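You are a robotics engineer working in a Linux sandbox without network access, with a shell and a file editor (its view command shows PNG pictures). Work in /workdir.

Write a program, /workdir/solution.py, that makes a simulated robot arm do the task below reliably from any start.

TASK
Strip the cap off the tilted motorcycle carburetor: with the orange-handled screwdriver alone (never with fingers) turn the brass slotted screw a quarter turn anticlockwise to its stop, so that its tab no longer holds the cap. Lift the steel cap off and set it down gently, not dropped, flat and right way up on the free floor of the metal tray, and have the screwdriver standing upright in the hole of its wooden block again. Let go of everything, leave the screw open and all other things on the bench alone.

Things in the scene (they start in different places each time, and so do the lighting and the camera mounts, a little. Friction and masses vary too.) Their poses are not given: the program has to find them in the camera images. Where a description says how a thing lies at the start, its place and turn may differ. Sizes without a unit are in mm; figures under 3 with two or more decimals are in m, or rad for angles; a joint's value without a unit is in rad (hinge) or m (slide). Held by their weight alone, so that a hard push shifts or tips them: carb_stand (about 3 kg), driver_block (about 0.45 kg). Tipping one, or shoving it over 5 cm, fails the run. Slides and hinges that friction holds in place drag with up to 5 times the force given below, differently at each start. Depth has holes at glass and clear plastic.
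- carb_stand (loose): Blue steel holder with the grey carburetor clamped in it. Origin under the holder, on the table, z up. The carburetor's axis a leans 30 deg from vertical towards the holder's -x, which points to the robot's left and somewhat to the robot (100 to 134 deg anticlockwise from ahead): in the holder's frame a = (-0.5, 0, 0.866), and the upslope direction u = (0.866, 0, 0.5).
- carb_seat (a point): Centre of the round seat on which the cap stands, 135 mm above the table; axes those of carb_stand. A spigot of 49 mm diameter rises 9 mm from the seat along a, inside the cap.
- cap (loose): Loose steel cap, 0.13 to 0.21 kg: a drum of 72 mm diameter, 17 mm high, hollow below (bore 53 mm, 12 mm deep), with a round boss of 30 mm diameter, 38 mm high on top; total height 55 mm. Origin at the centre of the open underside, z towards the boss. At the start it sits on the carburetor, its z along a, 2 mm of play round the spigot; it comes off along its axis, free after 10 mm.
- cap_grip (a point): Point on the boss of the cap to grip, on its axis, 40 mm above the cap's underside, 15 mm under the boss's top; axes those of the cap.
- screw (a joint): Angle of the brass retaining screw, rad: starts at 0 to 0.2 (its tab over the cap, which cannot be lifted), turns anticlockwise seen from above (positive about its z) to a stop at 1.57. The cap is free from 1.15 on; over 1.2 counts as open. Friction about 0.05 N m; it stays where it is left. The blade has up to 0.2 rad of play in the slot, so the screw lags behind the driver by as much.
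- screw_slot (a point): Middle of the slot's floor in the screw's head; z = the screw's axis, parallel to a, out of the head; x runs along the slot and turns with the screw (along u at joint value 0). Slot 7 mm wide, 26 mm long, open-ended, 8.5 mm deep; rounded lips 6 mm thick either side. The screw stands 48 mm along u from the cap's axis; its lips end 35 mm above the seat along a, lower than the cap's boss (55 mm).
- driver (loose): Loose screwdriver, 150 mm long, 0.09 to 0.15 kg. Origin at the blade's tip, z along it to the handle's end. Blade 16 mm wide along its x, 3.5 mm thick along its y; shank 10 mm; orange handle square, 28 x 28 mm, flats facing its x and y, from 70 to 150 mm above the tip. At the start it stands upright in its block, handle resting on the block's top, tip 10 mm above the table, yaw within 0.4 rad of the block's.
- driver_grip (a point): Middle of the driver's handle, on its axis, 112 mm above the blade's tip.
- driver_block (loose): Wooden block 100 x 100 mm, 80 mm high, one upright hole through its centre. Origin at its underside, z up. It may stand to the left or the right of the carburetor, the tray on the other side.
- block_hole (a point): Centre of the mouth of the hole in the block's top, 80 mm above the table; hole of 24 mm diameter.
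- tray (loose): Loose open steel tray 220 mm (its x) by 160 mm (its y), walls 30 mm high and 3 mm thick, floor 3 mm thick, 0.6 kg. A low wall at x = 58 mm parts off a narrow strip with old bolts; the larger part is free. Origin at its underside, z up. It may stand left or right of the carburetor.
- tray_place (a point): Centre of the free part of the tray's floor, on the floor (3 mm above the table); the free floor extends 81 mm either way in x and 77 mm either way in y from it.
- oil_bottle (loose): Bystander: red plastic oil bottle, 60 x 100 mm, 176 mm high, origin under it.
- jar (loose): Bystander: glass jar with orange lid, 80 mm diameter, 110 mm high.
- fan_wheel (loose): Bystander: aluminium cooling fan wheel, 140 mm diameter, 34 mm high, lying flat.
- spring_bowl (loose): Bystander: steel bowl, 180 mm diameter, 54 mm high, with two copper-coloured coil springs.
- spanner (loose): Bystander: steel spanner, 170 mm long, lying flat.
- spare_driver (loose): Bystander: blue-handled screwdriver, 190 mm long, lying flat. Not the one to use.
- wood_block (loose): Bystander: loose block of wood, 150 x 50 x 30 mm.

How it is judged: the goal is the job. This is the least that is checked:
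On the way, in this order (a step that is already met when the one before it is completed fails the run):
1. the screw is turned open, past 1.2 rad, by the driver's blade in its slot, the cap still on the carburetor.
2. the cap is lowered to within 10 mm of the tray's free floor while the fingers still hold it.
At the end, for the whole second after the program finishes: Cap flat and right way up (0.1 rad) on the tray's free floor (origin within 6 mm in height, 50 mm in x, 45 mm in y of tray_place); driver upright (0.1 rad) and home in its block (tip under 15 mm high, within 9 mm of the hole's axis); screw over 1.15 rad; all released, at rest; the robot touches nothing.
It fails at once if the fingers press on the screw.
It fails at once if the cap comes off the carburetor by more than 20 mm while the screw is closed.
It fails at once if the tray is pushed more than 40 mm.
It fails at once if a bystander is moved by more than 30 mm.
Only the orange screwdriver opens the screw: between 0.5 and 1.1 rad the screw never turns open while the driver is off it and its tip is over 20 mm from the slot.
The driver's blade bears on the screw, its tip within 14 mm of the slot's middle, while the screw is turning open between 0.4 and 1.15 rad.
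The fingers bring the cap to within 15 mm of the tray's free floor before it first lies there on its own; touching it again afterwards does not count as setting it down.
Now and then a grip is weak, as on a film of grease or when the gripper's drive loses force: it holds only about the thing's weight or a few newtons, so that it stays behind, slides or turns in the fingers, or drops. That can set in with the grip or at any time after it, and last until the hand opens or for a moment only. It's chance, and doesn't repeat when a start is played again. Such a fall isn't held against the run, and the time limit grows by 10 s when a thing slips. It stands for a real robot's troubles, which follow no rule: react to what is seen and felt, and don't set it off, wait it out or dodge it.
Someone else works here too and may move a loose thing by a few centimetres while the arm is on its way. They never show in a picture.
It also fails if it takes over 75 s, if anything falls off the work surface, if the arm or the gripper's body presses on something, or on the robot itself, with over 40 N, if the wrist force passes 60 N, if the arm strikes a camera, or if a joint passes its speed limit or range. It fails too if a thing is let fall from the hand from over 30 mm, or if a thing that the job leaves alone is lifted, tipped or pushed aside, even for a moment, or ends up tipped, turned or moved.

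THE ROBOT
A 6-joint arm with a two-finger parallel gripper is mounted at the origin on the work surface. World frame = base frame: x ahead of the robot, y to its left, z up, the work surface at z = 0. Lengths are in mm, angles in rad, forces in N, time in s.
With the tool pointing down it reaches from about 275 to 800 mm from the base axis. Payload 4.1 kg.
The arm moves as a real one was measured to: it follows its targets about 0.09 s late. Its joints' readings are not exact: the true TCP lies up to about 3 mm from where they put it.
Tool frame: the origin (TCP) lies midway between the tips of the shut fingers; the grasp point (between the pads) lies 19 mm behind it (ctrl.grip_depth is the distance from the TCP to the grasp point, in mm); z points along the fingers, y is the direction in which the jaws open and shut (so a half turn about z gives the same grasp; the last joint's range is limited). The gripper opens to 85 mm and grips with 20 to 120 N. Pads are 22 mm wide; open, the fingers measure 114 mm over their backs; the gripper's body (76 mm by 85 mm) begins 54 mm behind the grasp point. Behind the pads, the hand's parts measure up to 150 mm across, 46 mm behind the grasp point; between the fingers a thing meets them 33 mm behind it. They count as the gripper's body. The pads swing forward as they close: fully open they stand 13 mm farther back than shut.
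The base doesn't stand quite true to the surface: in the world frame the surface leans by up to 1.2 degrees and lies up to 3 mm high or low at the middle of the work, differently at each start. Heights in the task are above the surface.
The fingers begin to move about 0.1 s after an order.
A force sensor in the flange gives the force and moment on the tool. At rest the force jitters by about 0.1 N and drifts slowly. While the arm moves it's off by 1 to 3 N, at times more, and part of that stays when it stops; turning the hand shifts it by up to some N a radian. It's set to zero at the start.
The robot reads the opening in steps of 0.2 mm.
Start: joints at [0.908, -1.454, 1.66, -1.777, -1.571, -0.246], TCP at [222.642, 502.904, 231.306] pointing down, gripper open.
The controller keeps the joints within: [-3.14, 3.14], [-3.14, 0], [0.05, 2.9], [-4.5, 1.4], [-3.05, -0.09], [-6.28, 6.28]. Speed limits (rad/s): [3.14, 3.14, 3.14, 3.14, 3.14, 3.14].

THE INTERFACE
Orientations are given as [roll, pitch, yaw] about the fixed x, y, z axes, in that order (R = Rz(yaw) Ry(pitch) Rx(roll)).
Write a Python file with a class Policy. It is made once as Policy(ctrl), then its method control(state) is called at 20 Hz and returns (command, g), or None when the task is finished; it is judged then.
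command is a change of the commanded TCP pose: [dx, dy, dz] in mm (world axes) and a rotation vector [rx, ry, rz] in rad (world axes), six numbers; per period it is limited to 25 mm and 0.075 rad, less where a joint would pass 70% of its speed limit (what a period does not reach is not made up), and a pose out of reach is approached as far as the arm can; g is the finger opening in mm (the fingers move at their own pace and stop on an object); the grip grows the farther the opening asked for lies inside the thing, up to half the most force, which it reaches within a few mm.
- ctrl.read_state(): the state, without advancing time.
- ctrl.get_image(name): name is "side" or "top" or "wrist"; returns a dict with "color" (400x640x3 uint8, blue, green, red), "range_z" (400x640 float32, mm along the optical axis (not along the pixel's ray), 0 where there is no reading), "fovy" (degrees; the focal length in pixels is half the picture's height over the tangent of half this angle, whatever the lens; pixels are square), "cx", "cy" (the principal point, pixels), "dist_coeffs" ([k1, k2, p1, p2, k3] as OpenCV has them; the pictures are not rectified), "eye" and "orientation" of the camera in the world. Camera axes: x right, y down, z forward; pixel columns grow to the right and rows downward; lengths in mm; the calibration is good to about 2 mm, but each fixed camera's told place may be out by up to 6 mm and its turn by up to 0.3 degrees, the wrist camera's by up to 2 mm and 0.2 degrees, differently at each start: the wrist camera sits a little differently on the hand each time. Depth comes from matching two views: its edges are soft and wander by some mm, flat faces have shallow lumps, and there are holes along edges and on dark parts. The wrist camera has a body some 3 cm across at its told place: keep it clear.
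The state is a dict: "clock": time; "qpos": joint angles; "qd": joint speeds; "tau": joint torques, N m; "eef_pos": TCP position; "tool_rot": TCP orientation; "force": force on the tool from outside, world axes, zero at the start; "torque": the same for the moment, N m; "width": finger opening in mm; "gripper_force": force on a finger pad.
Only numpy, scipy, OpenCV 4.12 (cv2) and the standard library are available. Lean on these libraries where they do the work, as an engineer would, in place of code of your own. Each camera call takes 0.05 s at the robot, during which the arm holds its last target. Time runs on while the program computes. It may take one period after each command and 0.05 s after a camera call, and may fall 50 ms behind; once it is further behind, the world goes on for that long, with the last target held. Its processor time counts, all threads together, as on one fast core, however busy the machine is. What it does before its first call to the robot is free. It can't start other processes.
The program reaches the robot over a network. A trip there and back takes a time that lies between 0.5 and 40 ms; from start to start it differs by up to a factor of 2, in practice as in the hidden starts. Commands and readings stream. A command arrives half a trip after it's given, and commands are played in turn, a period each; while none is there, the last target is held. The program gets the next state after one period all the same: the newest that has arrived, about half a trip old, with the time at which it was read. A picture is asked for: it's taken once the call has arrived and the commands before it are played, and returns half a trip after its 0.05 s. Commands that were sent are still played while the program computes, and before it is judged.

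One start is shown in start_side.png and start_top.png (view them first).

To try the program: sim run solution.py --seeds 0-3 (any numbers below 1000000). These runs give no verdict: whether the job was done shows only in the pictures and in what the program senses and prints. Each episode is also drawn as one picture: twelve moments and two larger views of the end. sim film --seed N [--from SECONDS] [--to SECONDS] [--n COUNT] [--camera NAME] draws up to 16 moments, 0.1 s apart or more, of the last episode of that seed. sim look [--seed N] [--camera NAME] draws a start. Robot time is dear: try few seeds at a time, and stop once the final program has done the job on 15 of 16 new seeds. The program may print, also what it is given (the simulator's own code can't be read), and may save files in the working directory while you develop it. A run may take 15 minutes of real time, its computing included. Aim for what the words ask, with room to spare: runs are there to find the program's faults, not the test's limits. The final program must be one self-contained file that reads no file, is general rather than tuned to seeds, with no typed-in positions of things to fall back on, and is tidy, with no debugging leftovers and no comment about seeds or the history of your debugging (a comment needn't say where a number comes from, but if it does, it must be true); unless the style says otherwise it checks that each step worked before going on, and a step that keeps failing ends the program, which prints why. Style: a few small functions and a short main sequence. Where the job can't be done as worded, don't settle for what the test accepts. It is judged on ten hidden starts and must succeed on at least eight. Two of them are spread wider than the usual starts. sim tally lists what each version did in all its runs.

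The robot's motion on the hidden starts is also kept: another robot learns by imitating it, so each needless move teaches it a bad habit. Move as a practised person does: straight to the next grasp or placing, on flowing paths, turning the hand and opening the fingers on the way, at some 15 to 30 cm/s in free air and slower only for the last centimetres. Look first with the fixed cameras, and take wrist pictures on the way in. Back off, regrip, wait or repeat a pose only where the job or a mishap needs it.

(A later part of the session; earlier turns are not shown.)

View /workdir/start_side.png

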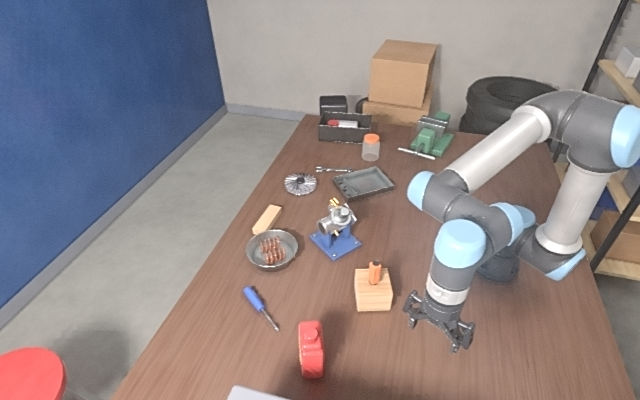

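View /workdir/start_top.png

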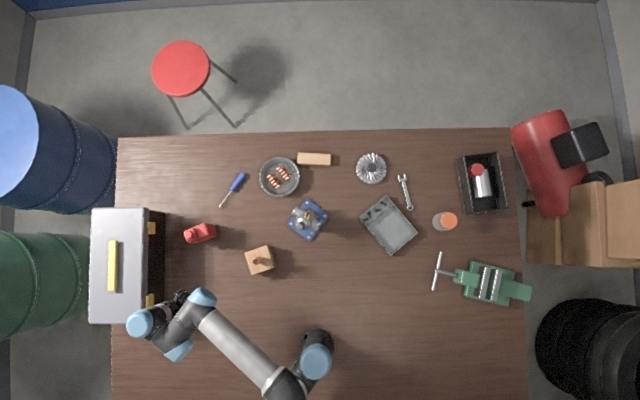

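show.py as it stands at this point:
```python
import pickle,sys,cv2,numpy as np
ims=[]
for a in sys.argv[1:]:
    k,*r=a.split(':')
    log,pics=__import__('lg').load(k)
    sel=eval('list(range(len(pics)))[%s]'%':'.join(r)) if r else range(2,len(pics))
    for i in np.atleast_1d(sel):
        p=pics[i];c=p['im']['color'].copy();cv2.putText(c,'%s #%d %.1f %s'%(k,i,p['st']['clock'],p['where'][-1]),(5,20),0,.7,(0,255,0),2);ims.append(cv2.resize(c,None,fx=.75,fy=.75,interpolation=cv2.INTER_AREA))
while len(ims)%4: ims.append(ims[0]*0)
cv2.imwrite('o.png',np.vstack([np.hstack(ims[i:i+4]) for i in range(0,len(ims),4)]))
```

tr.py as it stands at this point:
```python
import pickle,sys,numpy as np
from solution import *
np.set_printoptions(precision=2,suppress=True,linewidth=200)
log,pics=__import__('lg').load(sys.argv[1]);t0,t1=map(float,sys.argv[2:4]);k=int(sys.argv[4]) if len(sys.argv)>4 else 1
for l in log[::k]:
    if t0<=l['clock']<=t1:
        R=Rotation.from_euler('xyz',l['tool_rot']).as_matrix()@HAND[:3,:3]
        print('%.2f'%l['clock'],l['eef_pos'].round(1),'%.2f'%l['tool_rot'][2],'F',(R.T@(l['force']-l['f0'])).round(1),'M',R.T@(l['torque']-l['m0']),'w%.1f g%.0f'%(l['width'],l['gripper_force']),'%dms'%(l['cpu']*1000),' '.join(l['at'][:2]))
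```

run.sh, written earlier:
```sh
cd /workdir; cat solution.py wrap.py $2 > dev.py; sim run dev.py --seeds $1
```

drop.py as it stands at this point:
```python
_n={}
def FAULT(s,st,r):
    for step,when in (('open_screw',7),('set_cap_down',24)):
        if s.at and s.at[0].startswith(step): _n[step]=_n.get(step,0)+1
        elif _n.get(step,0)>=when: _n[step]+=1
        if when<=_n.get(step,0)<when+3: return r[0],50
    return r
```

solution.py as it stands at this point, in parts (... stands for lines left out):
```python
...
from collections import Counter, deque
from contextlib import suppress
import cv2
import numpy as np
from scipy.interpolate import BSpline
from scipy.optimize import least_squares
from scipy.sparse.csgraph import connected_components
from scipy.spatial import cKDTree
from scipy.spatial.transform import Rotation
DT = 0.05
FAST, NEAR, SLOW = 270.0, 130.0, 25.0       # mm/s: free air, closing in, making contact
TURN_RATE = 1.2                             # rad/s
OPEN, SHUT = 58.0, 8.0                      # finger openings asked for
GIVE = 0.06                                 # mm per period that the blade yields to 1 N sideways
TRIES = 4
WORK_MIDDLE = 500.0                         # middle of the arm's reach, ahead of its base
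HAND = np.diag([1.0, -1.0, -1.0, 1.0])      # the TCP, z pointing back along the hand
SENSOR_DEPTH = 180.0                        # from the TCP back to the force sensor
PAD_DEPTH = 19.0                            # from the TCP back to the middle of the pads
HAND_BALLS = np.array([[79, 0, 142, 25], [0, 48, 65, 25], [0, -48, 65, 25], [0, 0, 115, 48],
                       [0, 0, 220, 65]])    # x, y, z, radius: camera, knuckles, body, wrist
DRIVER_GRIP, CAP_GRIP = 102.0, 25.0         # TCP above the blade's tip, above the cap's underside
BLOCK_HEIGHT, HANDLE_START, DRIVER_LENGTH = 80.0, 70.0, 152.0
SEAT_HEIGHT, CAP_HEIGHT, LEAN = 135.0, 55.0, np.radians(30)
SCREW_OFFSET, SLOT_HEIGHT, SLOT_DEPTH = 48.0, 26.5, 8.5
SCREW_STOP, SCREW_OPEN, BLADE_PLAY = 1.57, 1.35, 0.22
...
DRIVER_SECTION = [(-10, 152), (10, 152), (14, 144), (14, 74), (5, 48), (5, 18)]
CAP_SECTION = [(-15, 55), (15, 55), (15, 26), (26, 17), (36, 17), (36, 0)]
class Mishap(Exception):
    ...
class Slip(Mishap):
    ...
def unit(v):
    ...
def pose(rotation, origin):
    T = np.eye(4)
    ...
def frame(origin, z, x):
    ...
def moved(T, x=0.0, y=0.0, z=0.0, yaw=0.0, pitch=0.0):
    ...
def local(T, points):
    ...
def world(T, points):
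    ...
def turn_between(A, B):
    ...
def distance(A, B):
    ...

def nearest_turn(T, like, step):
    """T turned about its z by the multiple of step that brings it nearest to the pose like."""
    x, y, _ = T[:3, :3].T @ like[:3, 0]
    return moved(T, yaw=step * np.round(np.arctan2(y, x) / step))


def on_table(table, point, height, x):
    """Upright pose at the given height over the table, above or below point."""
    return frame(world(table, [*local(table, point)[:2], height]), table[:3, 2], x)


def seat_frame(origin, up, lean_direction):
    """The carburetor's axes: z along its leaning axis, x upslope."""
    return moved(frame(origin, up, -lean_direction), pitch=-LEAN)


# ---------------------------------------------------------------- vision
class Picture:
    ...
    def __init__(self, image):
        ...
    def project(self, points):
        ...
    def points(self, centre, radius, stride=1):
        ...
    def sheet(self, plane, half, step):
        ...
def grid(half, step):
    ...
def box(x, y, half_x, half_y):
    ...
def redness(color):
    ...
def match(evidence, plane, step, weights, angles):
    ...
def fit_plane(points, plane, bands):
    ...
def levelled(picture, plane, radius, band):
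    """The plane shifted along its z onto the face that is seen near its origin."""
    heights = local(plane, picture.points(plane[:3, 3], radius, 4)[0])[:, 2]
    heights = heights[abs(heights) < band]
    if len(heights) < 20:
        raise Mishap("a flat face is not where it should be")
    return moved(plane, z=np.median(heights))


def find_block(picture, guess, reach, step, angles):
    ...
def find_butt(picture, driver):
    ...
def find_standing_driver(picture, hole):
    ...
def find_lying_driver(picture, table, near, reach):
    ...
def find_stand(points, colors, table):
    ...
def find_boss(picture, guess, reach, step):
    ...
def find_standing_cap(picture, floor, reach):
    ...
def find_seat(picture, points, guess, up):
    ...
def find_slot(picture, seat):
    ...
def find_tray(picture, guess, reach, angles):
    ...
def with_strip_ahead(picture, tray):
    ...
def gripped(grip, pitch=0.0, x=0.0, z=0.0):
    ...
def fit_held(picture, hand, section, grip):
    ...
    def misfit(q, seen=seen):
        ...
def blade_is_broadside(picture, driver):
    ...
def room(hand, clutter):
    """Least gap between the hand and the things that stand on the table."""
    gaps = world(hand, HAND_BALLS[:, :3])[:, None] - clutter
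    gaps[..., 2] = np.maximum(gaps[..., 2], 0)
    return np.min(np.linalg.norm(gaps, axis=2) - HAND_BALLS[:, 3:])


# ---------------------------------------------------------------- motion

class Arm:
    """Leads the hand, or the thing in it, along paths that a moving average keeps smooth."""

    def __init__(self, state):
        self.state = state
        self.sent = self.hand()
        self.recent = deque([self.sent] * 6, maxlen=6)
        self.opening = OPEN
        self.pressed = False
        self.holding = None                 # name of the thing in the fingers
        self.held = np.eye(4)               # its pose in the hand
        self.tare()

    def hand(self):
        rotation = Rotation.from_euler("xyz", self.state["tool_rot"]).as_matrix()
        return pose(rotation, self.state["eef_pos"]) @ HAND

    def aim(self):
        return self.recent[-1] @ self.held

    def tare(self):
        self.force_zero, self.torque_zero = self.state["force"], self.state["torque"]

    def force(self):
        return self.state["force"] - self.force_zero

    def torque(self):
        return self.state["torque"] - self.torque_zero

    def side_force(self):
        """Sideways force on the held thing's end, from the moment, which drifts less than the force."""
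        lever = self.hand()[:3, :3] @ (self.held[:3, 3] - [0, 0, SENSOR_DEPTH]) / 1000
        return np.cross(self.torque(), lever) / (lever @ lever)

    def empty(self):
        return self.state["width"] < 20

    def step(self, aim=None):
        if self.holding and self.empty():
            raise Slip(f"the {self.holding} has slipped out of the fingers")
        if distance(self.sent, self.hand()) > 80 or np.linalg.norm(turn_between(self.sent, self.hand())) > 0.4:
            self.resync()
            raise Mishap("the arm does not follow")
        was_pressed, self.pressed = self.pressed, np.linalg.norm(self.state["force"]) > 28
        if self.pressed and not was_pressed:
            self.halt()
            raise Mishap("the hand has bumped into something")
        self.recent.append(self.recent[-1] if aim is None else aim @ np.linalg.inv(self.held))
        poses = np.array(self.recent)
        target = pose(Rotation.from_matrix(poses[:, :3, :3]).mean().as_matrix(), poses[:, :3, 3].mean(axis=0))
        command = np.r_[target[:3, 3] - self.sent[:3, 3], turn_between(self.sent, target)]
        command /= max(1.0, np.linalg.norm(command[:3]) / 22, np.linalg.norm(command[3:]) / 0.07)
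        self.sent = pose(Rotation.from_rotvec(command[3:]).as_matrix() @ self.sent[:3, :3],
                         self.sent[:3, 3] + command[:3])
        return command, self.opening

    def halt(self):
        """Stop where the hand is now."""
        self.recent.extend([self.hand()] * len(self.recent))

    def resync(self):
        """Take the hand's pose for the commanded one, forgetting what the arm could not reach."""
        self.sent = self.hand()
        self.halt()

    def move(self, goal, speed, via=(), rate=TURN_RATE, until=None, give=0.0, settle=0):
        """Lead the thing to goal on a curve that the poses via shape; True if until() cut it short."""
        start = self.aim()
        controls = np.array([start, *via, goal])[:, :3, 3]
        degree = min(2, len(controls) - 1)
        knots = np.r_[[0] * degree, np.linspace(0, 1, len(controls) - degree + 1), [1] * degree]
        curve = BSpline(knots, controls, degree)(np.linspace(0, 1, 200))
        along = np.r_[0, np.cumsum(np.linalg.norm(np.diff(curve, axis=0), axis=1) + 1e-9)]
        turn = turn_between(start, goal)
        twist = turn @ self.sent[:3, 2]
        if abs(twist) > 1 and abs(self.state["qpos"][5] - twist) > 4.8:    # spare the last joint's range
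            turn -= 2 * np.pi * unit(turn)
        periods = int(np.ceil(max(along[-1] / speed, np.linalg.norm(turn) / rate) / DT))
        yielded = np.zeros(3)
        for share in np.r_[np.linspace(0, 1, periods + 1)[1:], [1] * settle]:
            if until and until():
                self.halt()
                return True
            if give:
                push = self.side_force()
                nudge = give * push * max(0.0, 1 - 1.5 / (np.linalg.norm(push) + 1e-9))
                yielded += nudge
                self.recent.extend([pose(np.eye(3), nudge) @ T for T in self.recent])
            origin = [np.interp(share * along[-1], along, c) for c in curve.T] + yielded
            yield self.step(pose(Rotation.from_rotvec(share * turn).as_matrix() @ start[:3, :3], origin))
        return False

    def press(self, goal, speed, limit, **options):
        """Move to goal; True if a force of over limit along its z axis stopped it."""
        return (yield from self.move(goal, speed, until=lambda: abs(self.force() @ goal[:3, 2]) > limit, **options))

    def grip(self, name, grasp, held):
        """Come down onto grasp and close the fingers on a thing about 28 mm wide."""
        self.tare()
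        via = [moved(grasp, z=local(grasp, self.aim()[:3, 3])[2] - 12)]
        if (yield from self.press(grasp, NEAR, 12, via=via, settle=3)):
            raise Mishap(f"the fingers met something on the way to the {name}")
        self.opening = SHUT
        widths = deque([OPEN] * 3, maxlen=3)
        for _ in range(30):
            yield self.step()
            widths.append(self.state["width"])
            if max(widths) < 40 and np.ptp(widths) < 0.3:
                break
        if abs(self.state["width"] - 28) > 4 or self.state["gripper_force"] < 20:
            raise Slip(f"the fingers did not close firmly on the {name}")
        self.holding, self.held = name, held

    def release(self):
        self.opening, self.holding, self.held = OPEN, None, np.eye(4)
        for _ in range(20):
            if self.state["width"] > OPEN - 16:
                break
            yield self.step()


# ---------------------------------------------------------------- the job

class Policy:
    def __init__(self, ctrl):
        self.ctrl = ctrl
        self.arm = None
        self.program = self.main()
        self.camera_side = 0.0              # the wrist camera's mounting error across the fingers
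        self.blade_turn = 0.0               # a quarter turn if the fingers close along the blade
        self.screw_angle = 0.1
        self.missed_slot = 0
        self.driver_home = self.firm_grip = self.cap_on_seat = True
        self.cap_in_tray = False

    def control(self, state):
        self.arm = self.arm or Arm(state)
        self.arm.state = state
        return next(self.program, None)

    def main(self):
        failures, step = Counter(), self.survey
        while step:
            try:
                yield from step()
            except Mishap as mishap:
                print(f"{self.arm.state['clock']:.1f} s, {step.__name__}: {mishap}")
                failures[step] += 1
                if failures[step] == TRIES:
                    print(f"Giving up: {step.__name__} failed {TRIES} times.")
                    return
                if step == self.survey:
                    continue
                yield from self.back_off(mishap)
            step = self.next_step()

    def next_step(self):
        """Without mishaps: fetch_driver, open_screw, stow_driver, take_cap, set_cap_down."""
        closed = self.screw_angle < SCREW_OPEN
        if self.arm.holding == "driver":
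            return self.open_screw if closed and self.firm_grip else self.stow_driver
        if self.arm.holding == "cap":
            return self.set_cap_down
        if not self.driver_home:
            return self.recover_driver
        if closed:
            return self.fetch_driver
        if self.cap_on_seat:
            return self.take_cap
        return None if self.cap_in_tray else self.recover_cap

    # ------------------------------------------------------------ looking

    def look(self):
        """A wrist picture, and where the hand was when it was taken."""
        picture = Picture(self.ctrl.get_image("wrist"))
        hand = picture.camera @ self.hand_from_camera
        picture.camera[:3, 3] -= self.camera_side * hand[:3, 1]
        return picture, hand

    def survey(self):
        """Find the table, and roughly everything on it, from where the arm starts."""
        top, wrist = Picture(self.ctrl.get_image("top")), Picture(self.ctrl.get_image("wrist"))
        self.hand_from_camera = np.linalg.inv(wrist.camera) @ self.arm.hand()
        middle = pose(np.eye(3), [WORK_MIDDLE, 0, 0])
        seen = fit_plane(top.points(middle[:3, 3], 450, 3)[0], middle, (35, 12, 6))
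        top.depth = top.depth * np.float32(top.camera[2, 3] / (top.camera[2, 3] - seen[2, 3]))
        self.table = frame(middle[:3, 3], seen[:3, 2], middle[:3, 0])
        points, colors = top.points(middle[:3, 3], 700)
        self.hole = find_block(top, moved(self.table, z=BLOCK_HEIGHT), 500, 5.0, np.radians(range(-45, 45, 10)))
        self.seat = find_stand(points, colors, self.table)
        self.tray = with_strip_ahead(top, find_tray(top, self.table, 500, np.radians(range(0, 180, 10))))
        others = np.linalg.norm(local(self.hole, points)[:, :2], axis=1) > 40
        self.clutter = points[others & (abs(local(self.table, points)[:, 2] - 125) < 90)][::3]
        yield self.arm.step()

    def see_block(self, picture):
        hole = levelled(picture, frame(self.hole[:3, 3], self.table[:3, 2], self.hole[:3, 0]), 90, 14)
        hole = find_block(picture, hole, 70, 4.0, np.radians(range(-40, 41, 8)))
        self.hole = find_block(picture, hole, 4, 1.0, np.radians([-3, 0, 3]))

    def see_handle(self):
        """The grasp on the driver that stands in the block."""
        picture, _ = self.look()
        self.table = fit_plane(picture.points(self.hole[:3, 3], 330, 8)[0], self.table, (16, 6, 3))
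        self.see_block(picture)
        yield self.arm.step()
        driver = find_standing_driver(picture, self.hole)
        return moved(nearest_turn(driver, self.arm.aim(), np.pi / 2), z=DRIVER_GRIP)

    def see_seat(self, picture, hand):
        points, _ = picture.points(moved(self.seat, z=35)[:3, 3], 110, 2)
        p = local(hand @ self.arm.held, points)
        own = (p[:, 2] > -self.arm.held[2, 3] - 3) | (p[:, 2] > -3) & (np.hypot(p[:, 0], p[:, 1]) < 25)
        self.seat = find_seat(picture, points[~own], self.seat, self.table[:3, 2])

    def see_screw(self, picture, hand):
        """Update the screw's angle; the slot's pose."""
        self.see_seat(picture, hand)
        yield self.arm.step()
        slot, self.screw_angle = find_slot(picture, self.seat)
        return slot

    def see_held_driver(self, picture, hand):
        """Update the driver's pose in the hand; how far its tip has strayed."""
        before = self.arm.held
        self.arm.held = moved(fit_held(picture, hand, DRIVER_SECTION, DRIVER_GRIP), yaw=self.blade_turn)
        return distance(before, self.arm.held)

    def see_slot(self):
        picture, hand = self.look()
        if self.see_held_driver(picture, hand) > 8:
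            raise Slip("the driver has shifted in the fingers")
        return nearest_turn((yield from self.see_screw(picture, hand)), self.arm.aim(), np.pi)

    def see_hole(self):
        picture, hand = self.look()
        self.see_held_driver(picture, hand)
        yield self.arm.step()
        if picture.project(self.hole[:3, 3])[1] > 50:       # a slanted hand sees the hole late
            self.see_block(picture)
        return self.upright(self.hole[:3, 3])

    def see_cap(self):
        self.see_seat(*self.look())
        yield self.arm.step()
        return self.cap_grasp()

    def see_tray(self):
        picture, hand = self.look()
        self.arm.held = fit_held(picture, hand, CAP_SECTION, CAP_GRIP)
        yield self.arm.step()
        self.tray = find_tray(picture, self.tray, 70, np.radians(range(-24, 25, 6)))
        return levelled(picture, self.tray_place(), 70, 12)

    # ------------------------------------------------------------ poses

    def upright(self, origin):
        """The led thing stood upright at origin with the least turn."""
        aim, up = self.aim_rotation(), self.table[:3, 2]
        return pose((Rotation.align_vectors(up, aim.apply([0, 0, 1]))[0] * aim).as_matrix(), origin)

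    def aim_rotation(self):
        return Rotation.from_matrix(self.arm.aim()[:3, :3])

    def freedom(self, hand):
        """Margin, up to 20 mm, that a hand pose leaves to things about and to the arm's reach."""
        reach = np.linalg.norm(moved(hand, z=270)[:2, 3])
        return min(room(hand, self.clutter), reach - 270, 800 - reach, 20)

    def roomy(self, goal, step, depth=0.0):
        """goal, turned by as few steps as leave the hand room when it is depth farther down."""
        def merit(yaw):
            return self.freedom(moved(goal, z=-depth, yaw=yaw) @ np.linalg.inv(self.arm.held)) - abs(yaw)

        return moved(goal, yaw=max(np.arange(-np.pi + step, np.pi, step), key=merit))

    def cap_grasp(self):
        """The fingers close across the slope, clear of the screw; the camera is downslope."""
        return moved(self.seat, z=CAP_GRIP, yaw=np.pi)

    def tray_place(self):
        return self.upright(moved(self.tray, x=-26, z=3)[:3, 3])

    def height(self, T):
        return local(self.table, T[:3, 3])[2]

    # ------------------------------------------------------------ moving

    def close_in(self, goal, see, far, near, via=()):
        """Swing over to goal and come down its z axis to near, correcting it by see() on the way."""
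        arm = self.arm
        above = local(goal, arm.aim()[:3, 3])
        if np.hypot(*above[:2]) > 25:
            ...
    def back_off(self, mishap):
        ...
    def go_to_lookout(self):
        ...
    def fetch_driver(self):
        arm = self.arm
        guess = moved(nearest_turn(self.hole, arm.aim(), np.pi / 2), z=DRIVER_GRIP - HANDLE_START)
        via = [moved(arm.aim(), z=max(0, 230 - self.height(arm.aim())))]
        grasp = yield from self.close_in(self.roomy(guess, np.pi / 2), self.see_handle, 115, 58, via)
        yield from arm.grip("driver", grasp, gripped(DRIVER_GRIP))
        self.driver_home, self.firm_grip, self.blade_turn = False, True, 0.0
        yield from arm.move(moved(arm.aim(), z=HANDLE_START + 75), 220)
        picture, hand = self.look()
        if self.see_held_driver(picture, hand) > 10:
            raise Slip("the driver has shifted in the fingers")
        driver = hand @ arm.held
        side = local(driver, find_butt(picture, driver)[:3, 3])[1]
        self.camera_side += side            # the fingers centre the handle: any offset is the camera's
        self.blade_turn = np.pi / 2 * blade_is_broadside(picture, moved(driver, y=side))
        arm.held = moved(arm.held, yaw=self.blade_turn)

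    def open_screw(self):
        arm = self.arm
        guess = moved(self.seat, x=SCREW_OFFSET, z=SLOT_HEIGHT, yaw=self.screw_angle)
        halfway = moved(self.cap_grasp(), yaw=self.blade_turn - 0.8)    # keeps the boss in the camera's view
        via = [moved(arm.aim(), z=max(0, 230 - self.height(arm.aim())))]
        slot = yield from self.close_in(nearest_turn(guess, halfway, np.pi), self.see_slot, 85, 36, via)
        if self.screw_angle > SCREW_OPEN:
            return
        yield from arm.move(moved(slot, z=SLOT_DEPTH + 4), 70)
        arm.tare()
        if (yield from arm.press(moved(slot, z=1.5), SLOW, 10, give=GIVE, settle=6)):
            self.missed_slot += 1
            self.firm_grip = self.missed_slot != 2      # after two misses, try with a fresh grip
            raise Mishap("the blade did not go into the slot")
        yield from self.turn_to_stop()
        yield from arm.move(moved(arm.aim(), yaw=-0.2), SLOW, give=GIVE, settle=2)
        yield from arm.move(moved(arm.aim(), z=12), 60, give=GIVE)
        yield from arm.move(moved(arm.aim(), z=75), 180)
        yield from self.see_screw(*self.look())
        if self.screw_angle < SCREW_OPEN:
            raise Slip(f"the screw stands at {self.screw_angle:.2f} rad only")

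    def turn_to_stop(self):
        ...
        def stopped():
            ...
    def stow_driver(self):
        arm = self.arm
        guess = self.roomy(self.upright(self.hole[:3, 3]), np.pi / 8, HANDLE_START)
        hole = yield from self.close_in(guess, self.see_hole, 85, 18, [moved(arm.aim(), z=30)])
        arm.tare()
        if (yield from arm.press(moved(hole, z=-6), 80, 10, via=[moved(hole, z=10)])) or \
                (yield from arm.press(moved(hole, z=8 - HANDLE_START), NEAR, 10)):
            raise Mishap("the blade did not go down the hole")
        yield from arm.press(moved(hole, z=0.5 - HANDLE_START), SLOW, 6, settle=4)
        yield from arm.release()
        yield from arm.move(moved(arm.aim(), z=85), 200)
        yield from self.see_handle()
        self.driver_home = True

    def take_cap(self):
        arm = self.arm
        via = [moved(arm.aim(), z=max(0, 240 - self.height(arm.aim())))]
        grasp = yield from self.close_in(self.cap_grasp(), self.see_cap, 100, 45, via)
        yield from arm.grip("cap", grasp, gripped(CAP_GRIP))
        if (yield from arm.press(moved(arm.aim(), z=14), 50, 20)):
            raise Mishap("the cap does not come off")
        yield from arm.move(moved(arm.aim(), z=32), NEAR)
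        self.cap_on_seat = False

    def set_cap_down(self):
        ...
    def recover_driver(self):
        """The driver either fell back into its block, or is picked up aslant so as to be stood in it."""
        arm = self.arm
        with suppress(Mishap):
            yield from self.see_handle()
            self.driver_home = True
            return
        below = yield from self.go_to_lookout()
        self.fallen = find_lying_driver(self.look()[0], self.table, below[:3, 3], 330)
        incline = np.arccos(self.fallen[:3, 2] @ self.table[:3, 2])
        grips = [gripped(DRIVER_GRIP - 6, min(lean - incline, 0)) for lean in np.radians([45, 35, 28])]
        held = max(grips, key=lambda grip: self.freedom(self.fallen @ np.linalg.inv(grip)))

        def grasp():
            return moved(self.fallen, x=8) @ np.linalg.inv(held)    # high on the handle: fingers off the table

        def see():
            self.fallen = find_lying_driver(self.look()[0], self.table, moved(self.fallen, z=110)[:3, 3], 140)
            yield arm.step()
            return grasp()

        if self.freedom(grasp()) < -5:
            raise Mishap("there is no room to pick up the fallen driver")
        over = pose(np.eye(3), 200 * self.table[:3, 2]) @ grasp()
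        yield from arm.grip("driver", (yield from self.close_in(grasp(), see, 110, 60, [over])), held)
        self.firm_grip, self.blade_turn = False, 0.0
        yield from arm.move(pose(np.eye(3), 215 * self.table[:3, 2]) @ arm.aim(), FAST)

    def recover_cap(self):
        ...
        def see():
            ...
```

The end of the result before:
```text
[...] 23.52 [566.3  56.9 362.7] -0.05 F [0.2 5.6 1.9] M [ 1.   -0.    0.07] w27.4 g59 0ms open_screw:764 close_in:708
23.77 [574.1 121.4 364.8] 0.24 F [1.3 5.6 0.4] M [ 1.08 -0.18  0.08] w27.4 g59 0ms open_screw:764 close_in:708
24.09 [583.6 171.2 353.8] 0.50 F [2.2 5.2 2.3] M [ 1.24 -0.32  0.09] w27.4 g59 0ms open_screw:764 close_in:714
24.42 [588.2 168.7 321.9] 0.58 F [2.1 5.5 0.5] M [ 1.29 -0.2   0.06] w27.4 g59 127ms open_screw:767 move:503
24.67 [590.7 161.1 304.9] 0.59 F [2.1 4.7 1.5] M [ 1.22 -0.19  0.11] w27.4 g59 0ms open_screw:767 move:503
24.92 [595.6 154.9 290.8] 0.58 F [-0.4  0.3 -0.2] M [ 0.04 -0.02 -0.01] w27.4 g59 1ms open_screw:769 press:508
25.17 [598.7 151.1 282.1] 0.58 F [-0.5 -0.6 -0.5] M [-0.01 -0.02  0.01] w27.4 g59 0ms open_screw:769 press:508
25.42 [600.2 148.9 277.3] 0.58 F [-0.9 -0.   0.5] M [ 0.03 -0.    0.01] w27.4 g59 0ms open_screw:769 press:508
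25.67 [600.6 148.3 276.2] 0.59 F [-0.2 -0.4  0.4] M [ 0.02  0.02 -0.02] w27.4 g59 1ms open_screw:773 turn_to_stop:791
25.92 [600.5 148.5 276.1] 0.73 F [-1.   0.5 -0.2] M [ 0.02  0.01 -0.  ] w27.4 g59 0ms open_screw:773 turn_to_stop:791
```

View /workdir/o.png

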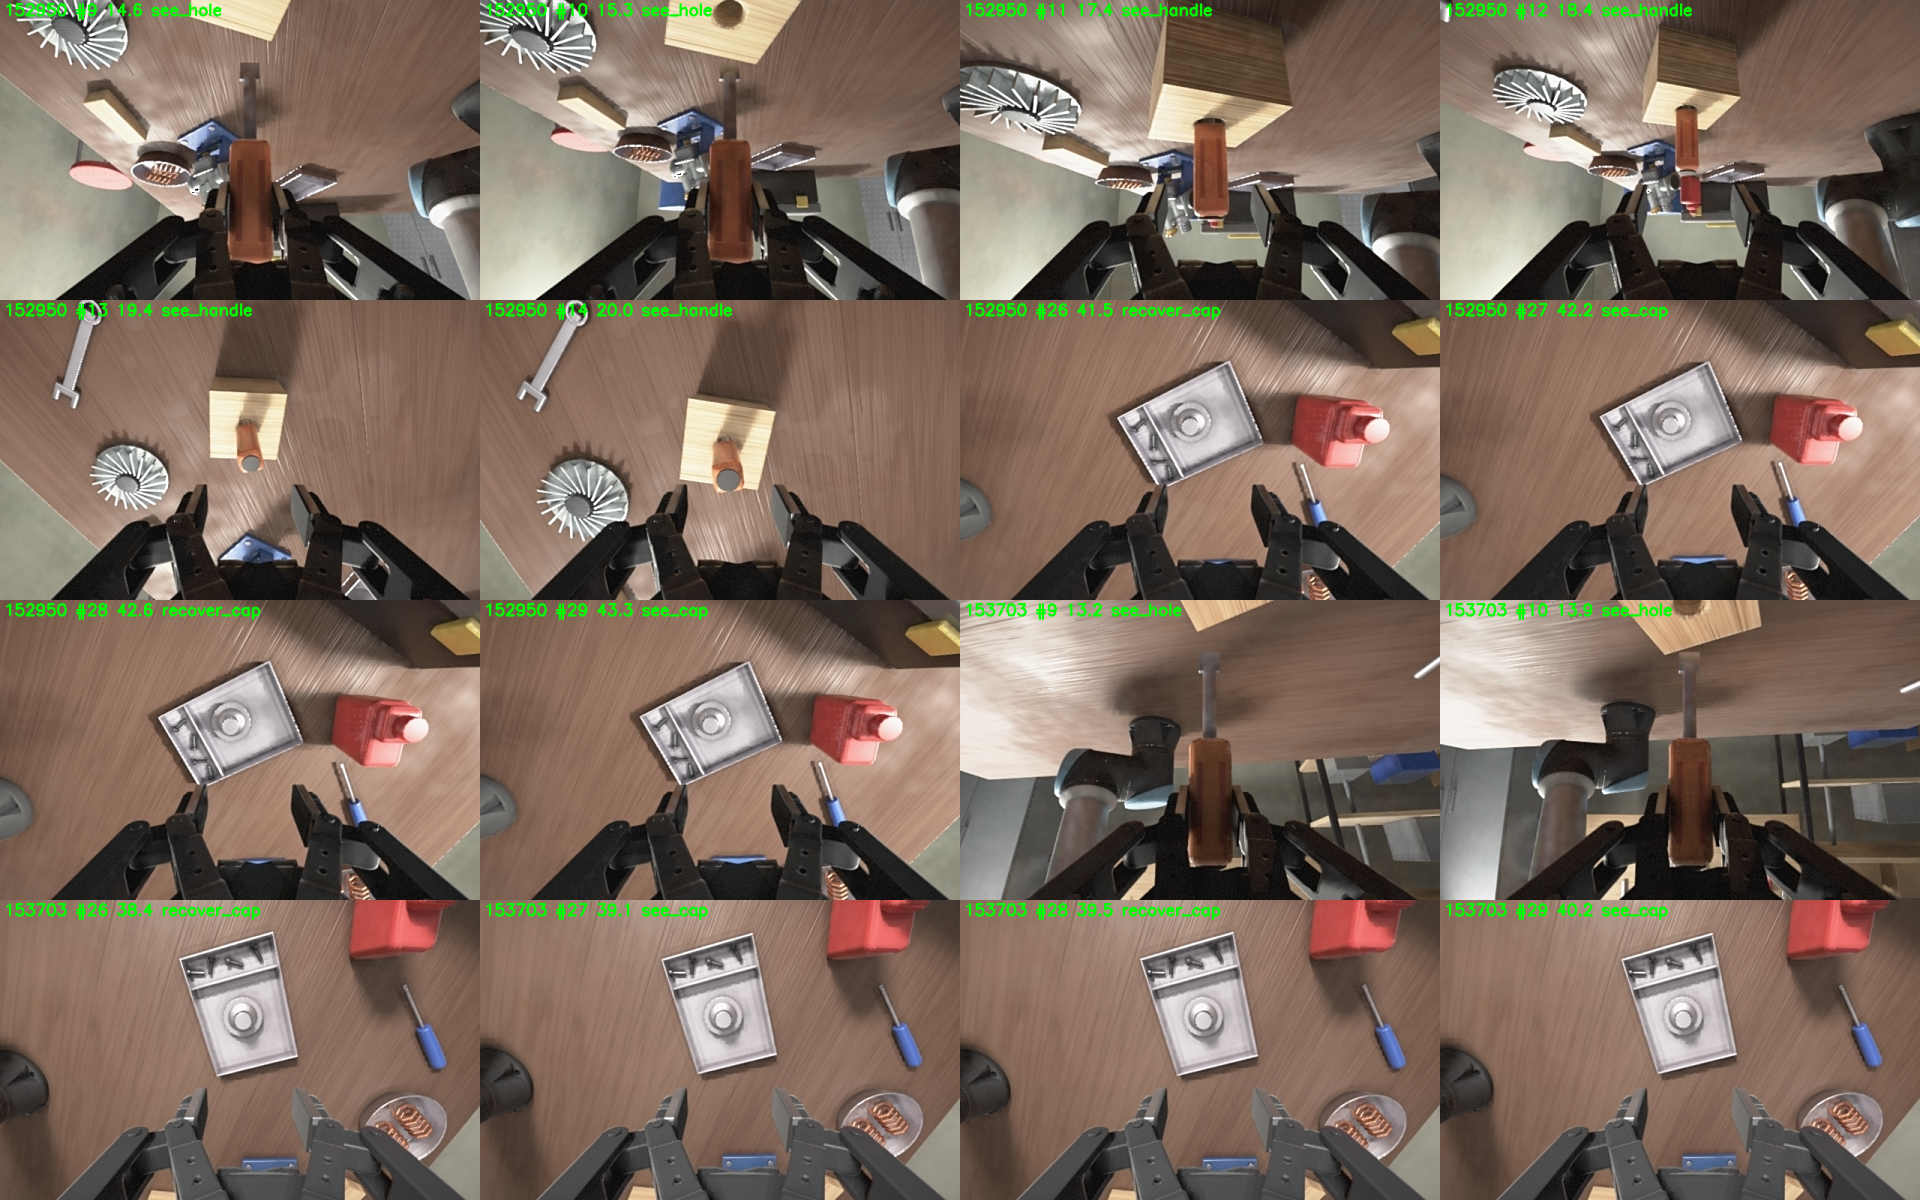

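```bash
cd /workdir; python3 - <<'E'
s=open('solution.py').read()
def rep(a,b):
    global s
    assert s.count(a)==1,(s.count(a),a)
    s=s.replace(a,b)
rep("picture.points(plane[:3, 3], radius, 4)","picture.points(plane[:3, 3], radius, 1 + radius // 25)")
rep('''        yield from arm.move(moved(arm.aim(), z=85), 200)
''','''        yield from arm.move(self.lifted(moved(arm.aim(), z=85), 200), 200)
''')
s=s.replace("via = [moved(arm.aim(), z=max(0, 230 - self.height(arm.aim())))]","via = [self.lifted(arm.aim(), 230)]")
rep("via = [moved(arm.aim(), z=max(0, 240 - self.height(arm.aim())))]","via = [self.lifted(arm.aim(), 240)]")
rep('''        over = pose(np.eye(3), 200 * self.table[:3, 2]) @ grasp()
''','''        over = self.lifted(grasp(), 220)
''')
rep("arm.move(pose(np.eye(3), 215 * self.table[:3, 2]) @ arm.aim(), FAST)","arm.move(self.lifted(arm.aim(), 230), FAST)")
rep('''    # ------------------------------------------------------------ moving
''','''    def lifted(self, T, height):
        """T raised to the given height, unless it is higher."""
        return pose(np.eye(3), max(0, height - self.height(T)) * self.table[:3, 2]) @ T

    # ------------------------------------------------------------ moving
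''')
a=s.index("def on_table(");b=s.index("def seat_frame");s=s[:a]+s[b:]
rep('''        aim, up = self.aim_rotation(), self.table[:3, 2]
''','''        aim, up = Rotation.from_matrix(self.arm.aim()[:3, :3]), self.table[:3, 2]
''')
rep('''    def aim_rotation(self):
        return Rotation.from_matrix(self.arm.aim()[:3, :3])

''','')
open('solution.py','w').write(s)
E
sed "s/('open_screw',7),('set_cap_down',24)/('open_screw',44),('set_cap_down',3)/" drop.py > drop2.py
cat > weak.py <<'E'
_w={}
def FAULT(s,st,r):
    h=s.arm.holding
    if h is None:
        for k in _w: _w[k]=None
    elif s.at and s.at[0].split(':')[0] in('open_screw','set_cap_down'): _w.setdefault(h,st['width'])
    if h and _w.get(h): return r[0],_w[h]+0.35
    return r
E
bash run.sh 7-8 drop2.py; bash run.sh 9 weak.py
```

```text
seed 7: stopped at 11.22 s: the force at the wrist passed 60 N (11.22 s)
  peaks (forces smoothed over 0.04 s; joint_speed as a share of its limit): {'wrist_N': 62.31, 'joint_speed': 0.26}
  printed:
    log 152247
    6.7 s, open_screw: the blade did not go into the slot
    7.6 s, open_screw: the driver has shifted in the fingers
    11.2 s, stow_driver: the blade did not go down the hole
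seed 8: ran (41.4 s)
  peaks (forces smoothed over 0.04 s; joint_speed as a share of its limit): {'wrist_N': 40.62, 'joint_speed': 0.39}
  printed:
    log 153586
    8.9 s, open_screw: the hand has bumped into something
    9.8 s, open_screw: the driver has shifted in the fingers
    35.0 s, set_cap_down: the cap has slipped out of the fingers
    36.6 s, recover_cap: the cap's boss is not to be seen
    37.8 s, recover_cap: the cap's boss is not to be seen
    38.9 s, recover_cap: the cap's boss is not to be seen
    40.0 s, recover_cap: the cap's boss is not to be seen
    Giving up: recover_cap failed 4 times.
    end: screw 1.56 side 0.75 blade 1.6 True False
seed 7 drawn, picture: /workdir/pics/film_29_7.png
seed 8 drawn, picture: /workdir/pics/film_29_8.png
2 run
seed 9: ran (27.52 s)
  peaks (forces smoothed over 0.04 s; joint_speed as a share of its limit): {'wrist_N': 5.57, 'joint_speed': 0.32}
  printed:
    log 154535
    end: screw 1.59 side -1.00 blade 1.6 True True
seed 9 drawn, picture: /workdir/pics/film_30_9.png
1 run
```

```bash
cd /workdir; python3 show.py 152247:5: 153586:6:9 153586:-8:-6; python3 tr.py 152247 6.0 7.0; python3 tr.py 152247 10.4 11.3; python3 tr.py 153586 8.3 9.4; python3 tr.py 154535 8 13 10
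```

View /workdir/o.png

```text
6.04 [517.4  47.4 318.4] 0.17 F [-0.3 -1.8  0.8] M [ 0.88 -0.06 -0.01] w27.7 g58 2ms open_screw:763 move:498
6.09 [517.5  46.4 315.7] 0.17 F [-0.9 -1.4 -0.4] M [ 0.91 -0.05  0.01] w27.7 g58 0ms open_screw:763 move:498
6.14 [517.4  44.9 311.6] 0.16 F [-1.5 -0.8 -1.1] M [ 0.96 -0.04  0.  ] w27.7 g58 1ms open_screw:763 move:498
6.19 [517.4  43.4 307.5] 0.16 F [-1.  -0.5 -1.2] M [ 0.97 -0.02  0.03] w27.7 g58 3ms open_screw:763 move:498
6.24 [517.4  41.9 303.9] 0.16 F [-1.1 -1.1 -1.1] M [ 0.94 -0.02  0.  ] w27.7 g58 0ms open_screw:763 move:498
6.29 [517.4  40.5 300.8] 0.16 F [-1.9 -1.3 -0.2] M [ 0.95 -0.01  0.  ] w27.7 g58 0ms open_screw:763 move:498
6.34 [517.6  39.1 298.1] 0.16 F [0. 0. 0.] M [0. 0. 0.] w27.7 g58 1ms open_screw:765 press:503
6.39 [517.8  37.7 295.4] 0.16 F [ 0.  -0.1 -0. ] M [0.01 0.01 0.  ] w27.7 g58 2ms open_screw:765 press:503
6.44 [517.9  36.1 292.6] 0.16 F [ 0.2 -0.3 -0.2] M [-0.02  0.02  0.  ] w28.2 g30 0ms open_screw:765 press:503
6.49 [518.1  34.7 289.9] 0.16 F [ 0.3 -0.4  1. ] M [-0.06  0.01  0.01] w34.9 g0 2ms open_screw:765 press:503
6.54 [518.2  33.4 287.6] 0.15 F [ 0.4 -1.2  0.2] M [-0.26  0.04  0.01] w42.2 g0 0ms open_screw:765 press:503
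6.59 [518.4  32.3 285.5] 0.15 F [0.7 0.8 2.1] M [ 0.24 -0.02  0.01] w48.6 g0 0ms open_screw:765 press:503
6.64 [518.5  31.3 283.7] 0.15 F [ 1.6 -0.9  1.5] M [-0.03 -0.04  0.01] w42.8 g0 0ms open_screw:765 press:503
6.69 [518.6  30.5 282.2] 0.15 F [1.  0.1 1.2] M [-0.01  0.01  0.01] w35.5 g0 2ms open_screw:765 press:503
6.74 [519.   30.2 281.5] 0.15 F [-0.  -0.2 20. ] M [0.42 0.14 0.03] w31.3 g55 1ms back_off:725 move:498
6.79 [519.5  29.5 281.4] 0.15 F [-0.2 -3.  27.1] M [-0.54  0.26  0.03] w31.1 g54 0ms back_off:725 move:498
6.84 [519.6  29.4 281.6] 0.15 F [ 0.3 -3.2 21.7] M [-0.64  0.26  0.04] w31.1 g54 0ms back_off:725 move:498
6.89 [519.1  30.5 282.7] 0.15 F [0.6 1.6 3. ] M [0.53 0.02 0.02] w30.4 g56 0ms back_off:725 move:498
6.94 [518.6  32.1 284.4] 0.15 F [-0.6  1.1 -2.2] M [0.88 0.1  0.  ] w29.9 g56 0ms back_off:725 move:498
6.99 [518.2  33.8 287.5] 0.15 F [-0.3  0.2 -1.8] M [0.23 0.04 0.02] w29.8 g55 0ms back_off:725 move:498
10.43 [418.5 305.1 264.6] 0.15 F [ 0.4 -1.1 -0.5] M [-1.02  0.06  0.02] w29.8 g56 2ms stow_driver:796 close_in:710
10.47 [418.5 305.1 258.5] 0.15 F [ 0.2 -1.4 -1.3] M [-1.    0.06  0.03] w29.8 g56 0ms stow_driver:796 close_in:710
10.53 [418.6 305.1 252.4] 0.15 F [ 0.1 -2.3 -0.5] M [-1.03  0.05  0.03] w29.8 g56 61ms stow_driver:796 close_in:711
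10.67 [418.4 305.  238.5] 0.15 F [0. 0. 0.] M [0. 0. 0.] w29.8 g56 110ms stow_driver:798 press:503
10.72 [418.6 305.1 237.2] 0.15 F [-0.5 -0.1  2.5] M [-0.01 -0.02  0.02] w29.8 g56 0ms stow_driver:798 press:503
10.77 [418.9 305.2 234.3] 0.15 F [-0.3 -0.4  2.1] M [ 0.   -0.04  0.02] w29.8 g56 0ms stow_driver:798 press:503
10.82 [418.9 305.2 229.9] 0.15 F [-0.8  0.6  1. ] M [ 0.03 -0.    0.02] w29.8 g56 1ms stow_driver:798 press:503
10.87 [418.9 305.2 225.5] 0.15 F [-0.4 -0.3  0.6] M [0.   0.   0.01] w29.8 g56 0ms stow_driver:798 press:503
10.92 [419.  305.2 221.3] 0.15 F [0.5 0.3 0.5] M [ 0.01 -0.05  0.01] w29.8 g56 2ms stow_driver:798 press:503
10.97 [419.1 305.2 217.4] 0.15 F [ 0.2  0.3 -0.1] M [ 0.01 -0.03  0.01] w29.8 g56 2ms stow_driver:799 press:503
11.02 [419.2 305.2 213.8] 0.15 F [0.8 0.9 0.4] M [ 0.03 -0.01  0.  ] w29.8 g56 0ms stow_driver:799 press:503
11.07 [419.5 305.3 210.1] 0.15 F [0.  0.3 0.9] M [ 0.   -0.03  0.02] w29.8 g56 0ms stow_driver:799 press:503
11.12 [419.7 305.4 205.8] 0.15 F [-0.1  0.2  0.3] M [-0.02 -0.04  0.  ] w29.8 g56 0ms stow_driver:799 press:503
11.17 [420.8 305.7 202.6] 0.15 F [ 0.8 -4.  41.2] M [ 0.16 -0.03  0.01] w29.8 g55 5ms back_off:728 back_off:725
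8.32 [563.4  83.9 346.1] 0.97 F [0.6 3.7 0.6] M [ 1.04 -0.2  -0.08] w27.4 g59 1ms open_screw:760 close_in:710
8.38 [566.2  86.9 341.1] 0.96 F [0.2 4.3 0.7] M [ 1.03 -0.2  -0.06] w27.4 g59 0ms open_screw:760 close_in:710
8.43 [568.7  87.8 336.1] 0.95 F [0.4 4.7 0.7] M [ 1.05 -0.14 -0.06] w27.4 g59 0ms open_screw:760 close_in:710
8.47 [570.8  87.5 331.3] 0.94 F [0.1 4.3 1.1] M [ 1.01 -0.08 -0.07] w27.4 g59 0ms open_screw:760 close_in:710
8.53 [572.9  86.5 326.4] 0.93 F [-0.8  4.2  2.4] M [ 0.9  -0.03 -0.06] w28.7 g0 95ms open_screw:760 close_in:711
8.66 [577.2  84.2 315.6] 0.90 F [-0.3  3.8  1.6] M [ 0.89 -0.03 -0.06] w48.1 g0 133ms open_screw:763 move:498
8.71 [577.9  83.9 314.3] 0.90 F [-0.5  3.2  2.9] M [ 0.86  0.   -0.05] w50.0 g0 0ms open_screw:763 move:498
8.76 [579.2  83.3 311.5] 0.89 F [0.2 4.3 3.3] M [ 0.91 -0.02 -0.07] w48.6 g0 0ms open_screw:763 move:498
8.81 [580.7  82.4 307.9] 0.88 F [0.2 3.6 2.5] M [ 0.88 -0.01 -0.06] w41.7 g0 0ms open_screw:763 move:498
8.86 [582.2  81.5 304.7] 0.88 F [ 0.8 -0.  34.3] M [ 0.46 -0.09 -0.08] w34.9 g49 2ms back_off:725 move:498
8.91 [584.3  80.7 304.3] 0.87 F [-0.2 -5.6 46.3] M [-0.83  0.23 -0.03] w34.2 g57 0ms back_off:725 move:498
8.96 [584.7  80.6 304.9] 0.87 F [-0.3 -4.4 29.6] M [-0.44  0.22 -0.02] w34.2 g54 0ms back_off:725 move:498
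9.01 [582.6  81.7 306.4] 0.88 F [0.3 1.7 8.8] M [ 0.85 -0.11 -0.05] w32.6 g54 0ms back_off:725 move:498
9.06 [580.9  82.8 308.4] 0.88 F [-0.8  1.3 -0.3] M [ 0.79  0.12 -0.06] w26.9 g66 1ms back_off:725 move:498
9.11 [579.1  84.2 311.5] 0.88 F [-0.9  3.2 -0.5] M [ 1.02  0.02 -0.06] w26.9 g66 1ms back_off:725 move:498
9.16 [577.1  85.9 315.9] 0.88 F [-1.   3.9 -0.4] M [ 1.01 -0.01 -0.07] w26.9 g66 0ms back_off:725 move:498
9.21 [574.5  88.2 321.7] 0.88 F [-1.1  4.8 -0.7] M [ 1.   -0.   -0.07] w26.9 g66 4ms back_off:725 move:498
9.26 [571.6  90.8 328.6] 0.88 F [-0.2  5.3  0.4] M [ 0.98 -0.01 -0.07] w26.9 g66 0ms back_off:725 move:498
9.31 [568.6  93.5 335.9] 0.88 F [-0.7  4.1  0.9] M [ 1.01  0.01 -0.07] w26.9 g66 0ms back_off:725 move:498
9.36 [565.9  95.9 342.3] 0.88 F [-0.1  3.6  2. ] M [ 0.99  0.01 -0.07] w26.9 g66 1ms back_off:725 move:498
8.54 [570.9 100.9 313.3] 0.50 F [-1.3 -0.3  2. ] M [ 0.89 -0.14  0.01] w27.9 g20 0ms open_screw:763 move:498
9.04 [572.6  84.6 283.9] 0.50 F [-1.5 -0.2 -1.3] M [0.   0.03 0.03] w27.9 g20 0ms open_screw:765 press:503
9.54 [574.8  78.1 272.3] 0.50 F [-0.8 -0.5 -0.6] M [-0.    0.02  0.04] w27.9 g20 0ms open_screw:765 press:503
10.04 [574.7  77.9 271.6] 0.69 F [-3.3  0.6  0. ] M [ 0.03  0.86 -0.01] w27.9 g20 1ms open_screw:769 turn_to_stop:787
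10.54 [573.9  77.8 271.5] 1.16 F [ 0.3 -0.7 -1. ] M [-0.17  0.22 -0.25] w27.9 g20 0ms open_screw:769 turn_to_stop:787
11.04 [573.4  77.8 271.3] 1.70 F [ 1.8 -1.8 -2.5] M [-0.41  0.16 -0.27] w27.9 g19 0ms open_screw:769 turn_to_stop:787
11.54 [572.9  77.7 271.3] 2.24 F [ 1.4 -2.5 -1.9] M [-0.45  0.15 -0.26] w27.9 g19 0ms open_screw:769 turn_to_stop:789
12.04 [572.8  77.6 271.3] 2.48 F [ 2.5 -1.2 -1. ] M [ 0.03 -0.08 -0.36] w27.9 g20 0ms open_screw:770 move:498
12.54 [572.2  79.6 274.6] 2.24 F [ 1.8 -1.1 -1.3] M [ 0.02  0.04 -0.02] w27.9 g19 1ms open_screw:772 move:498
```

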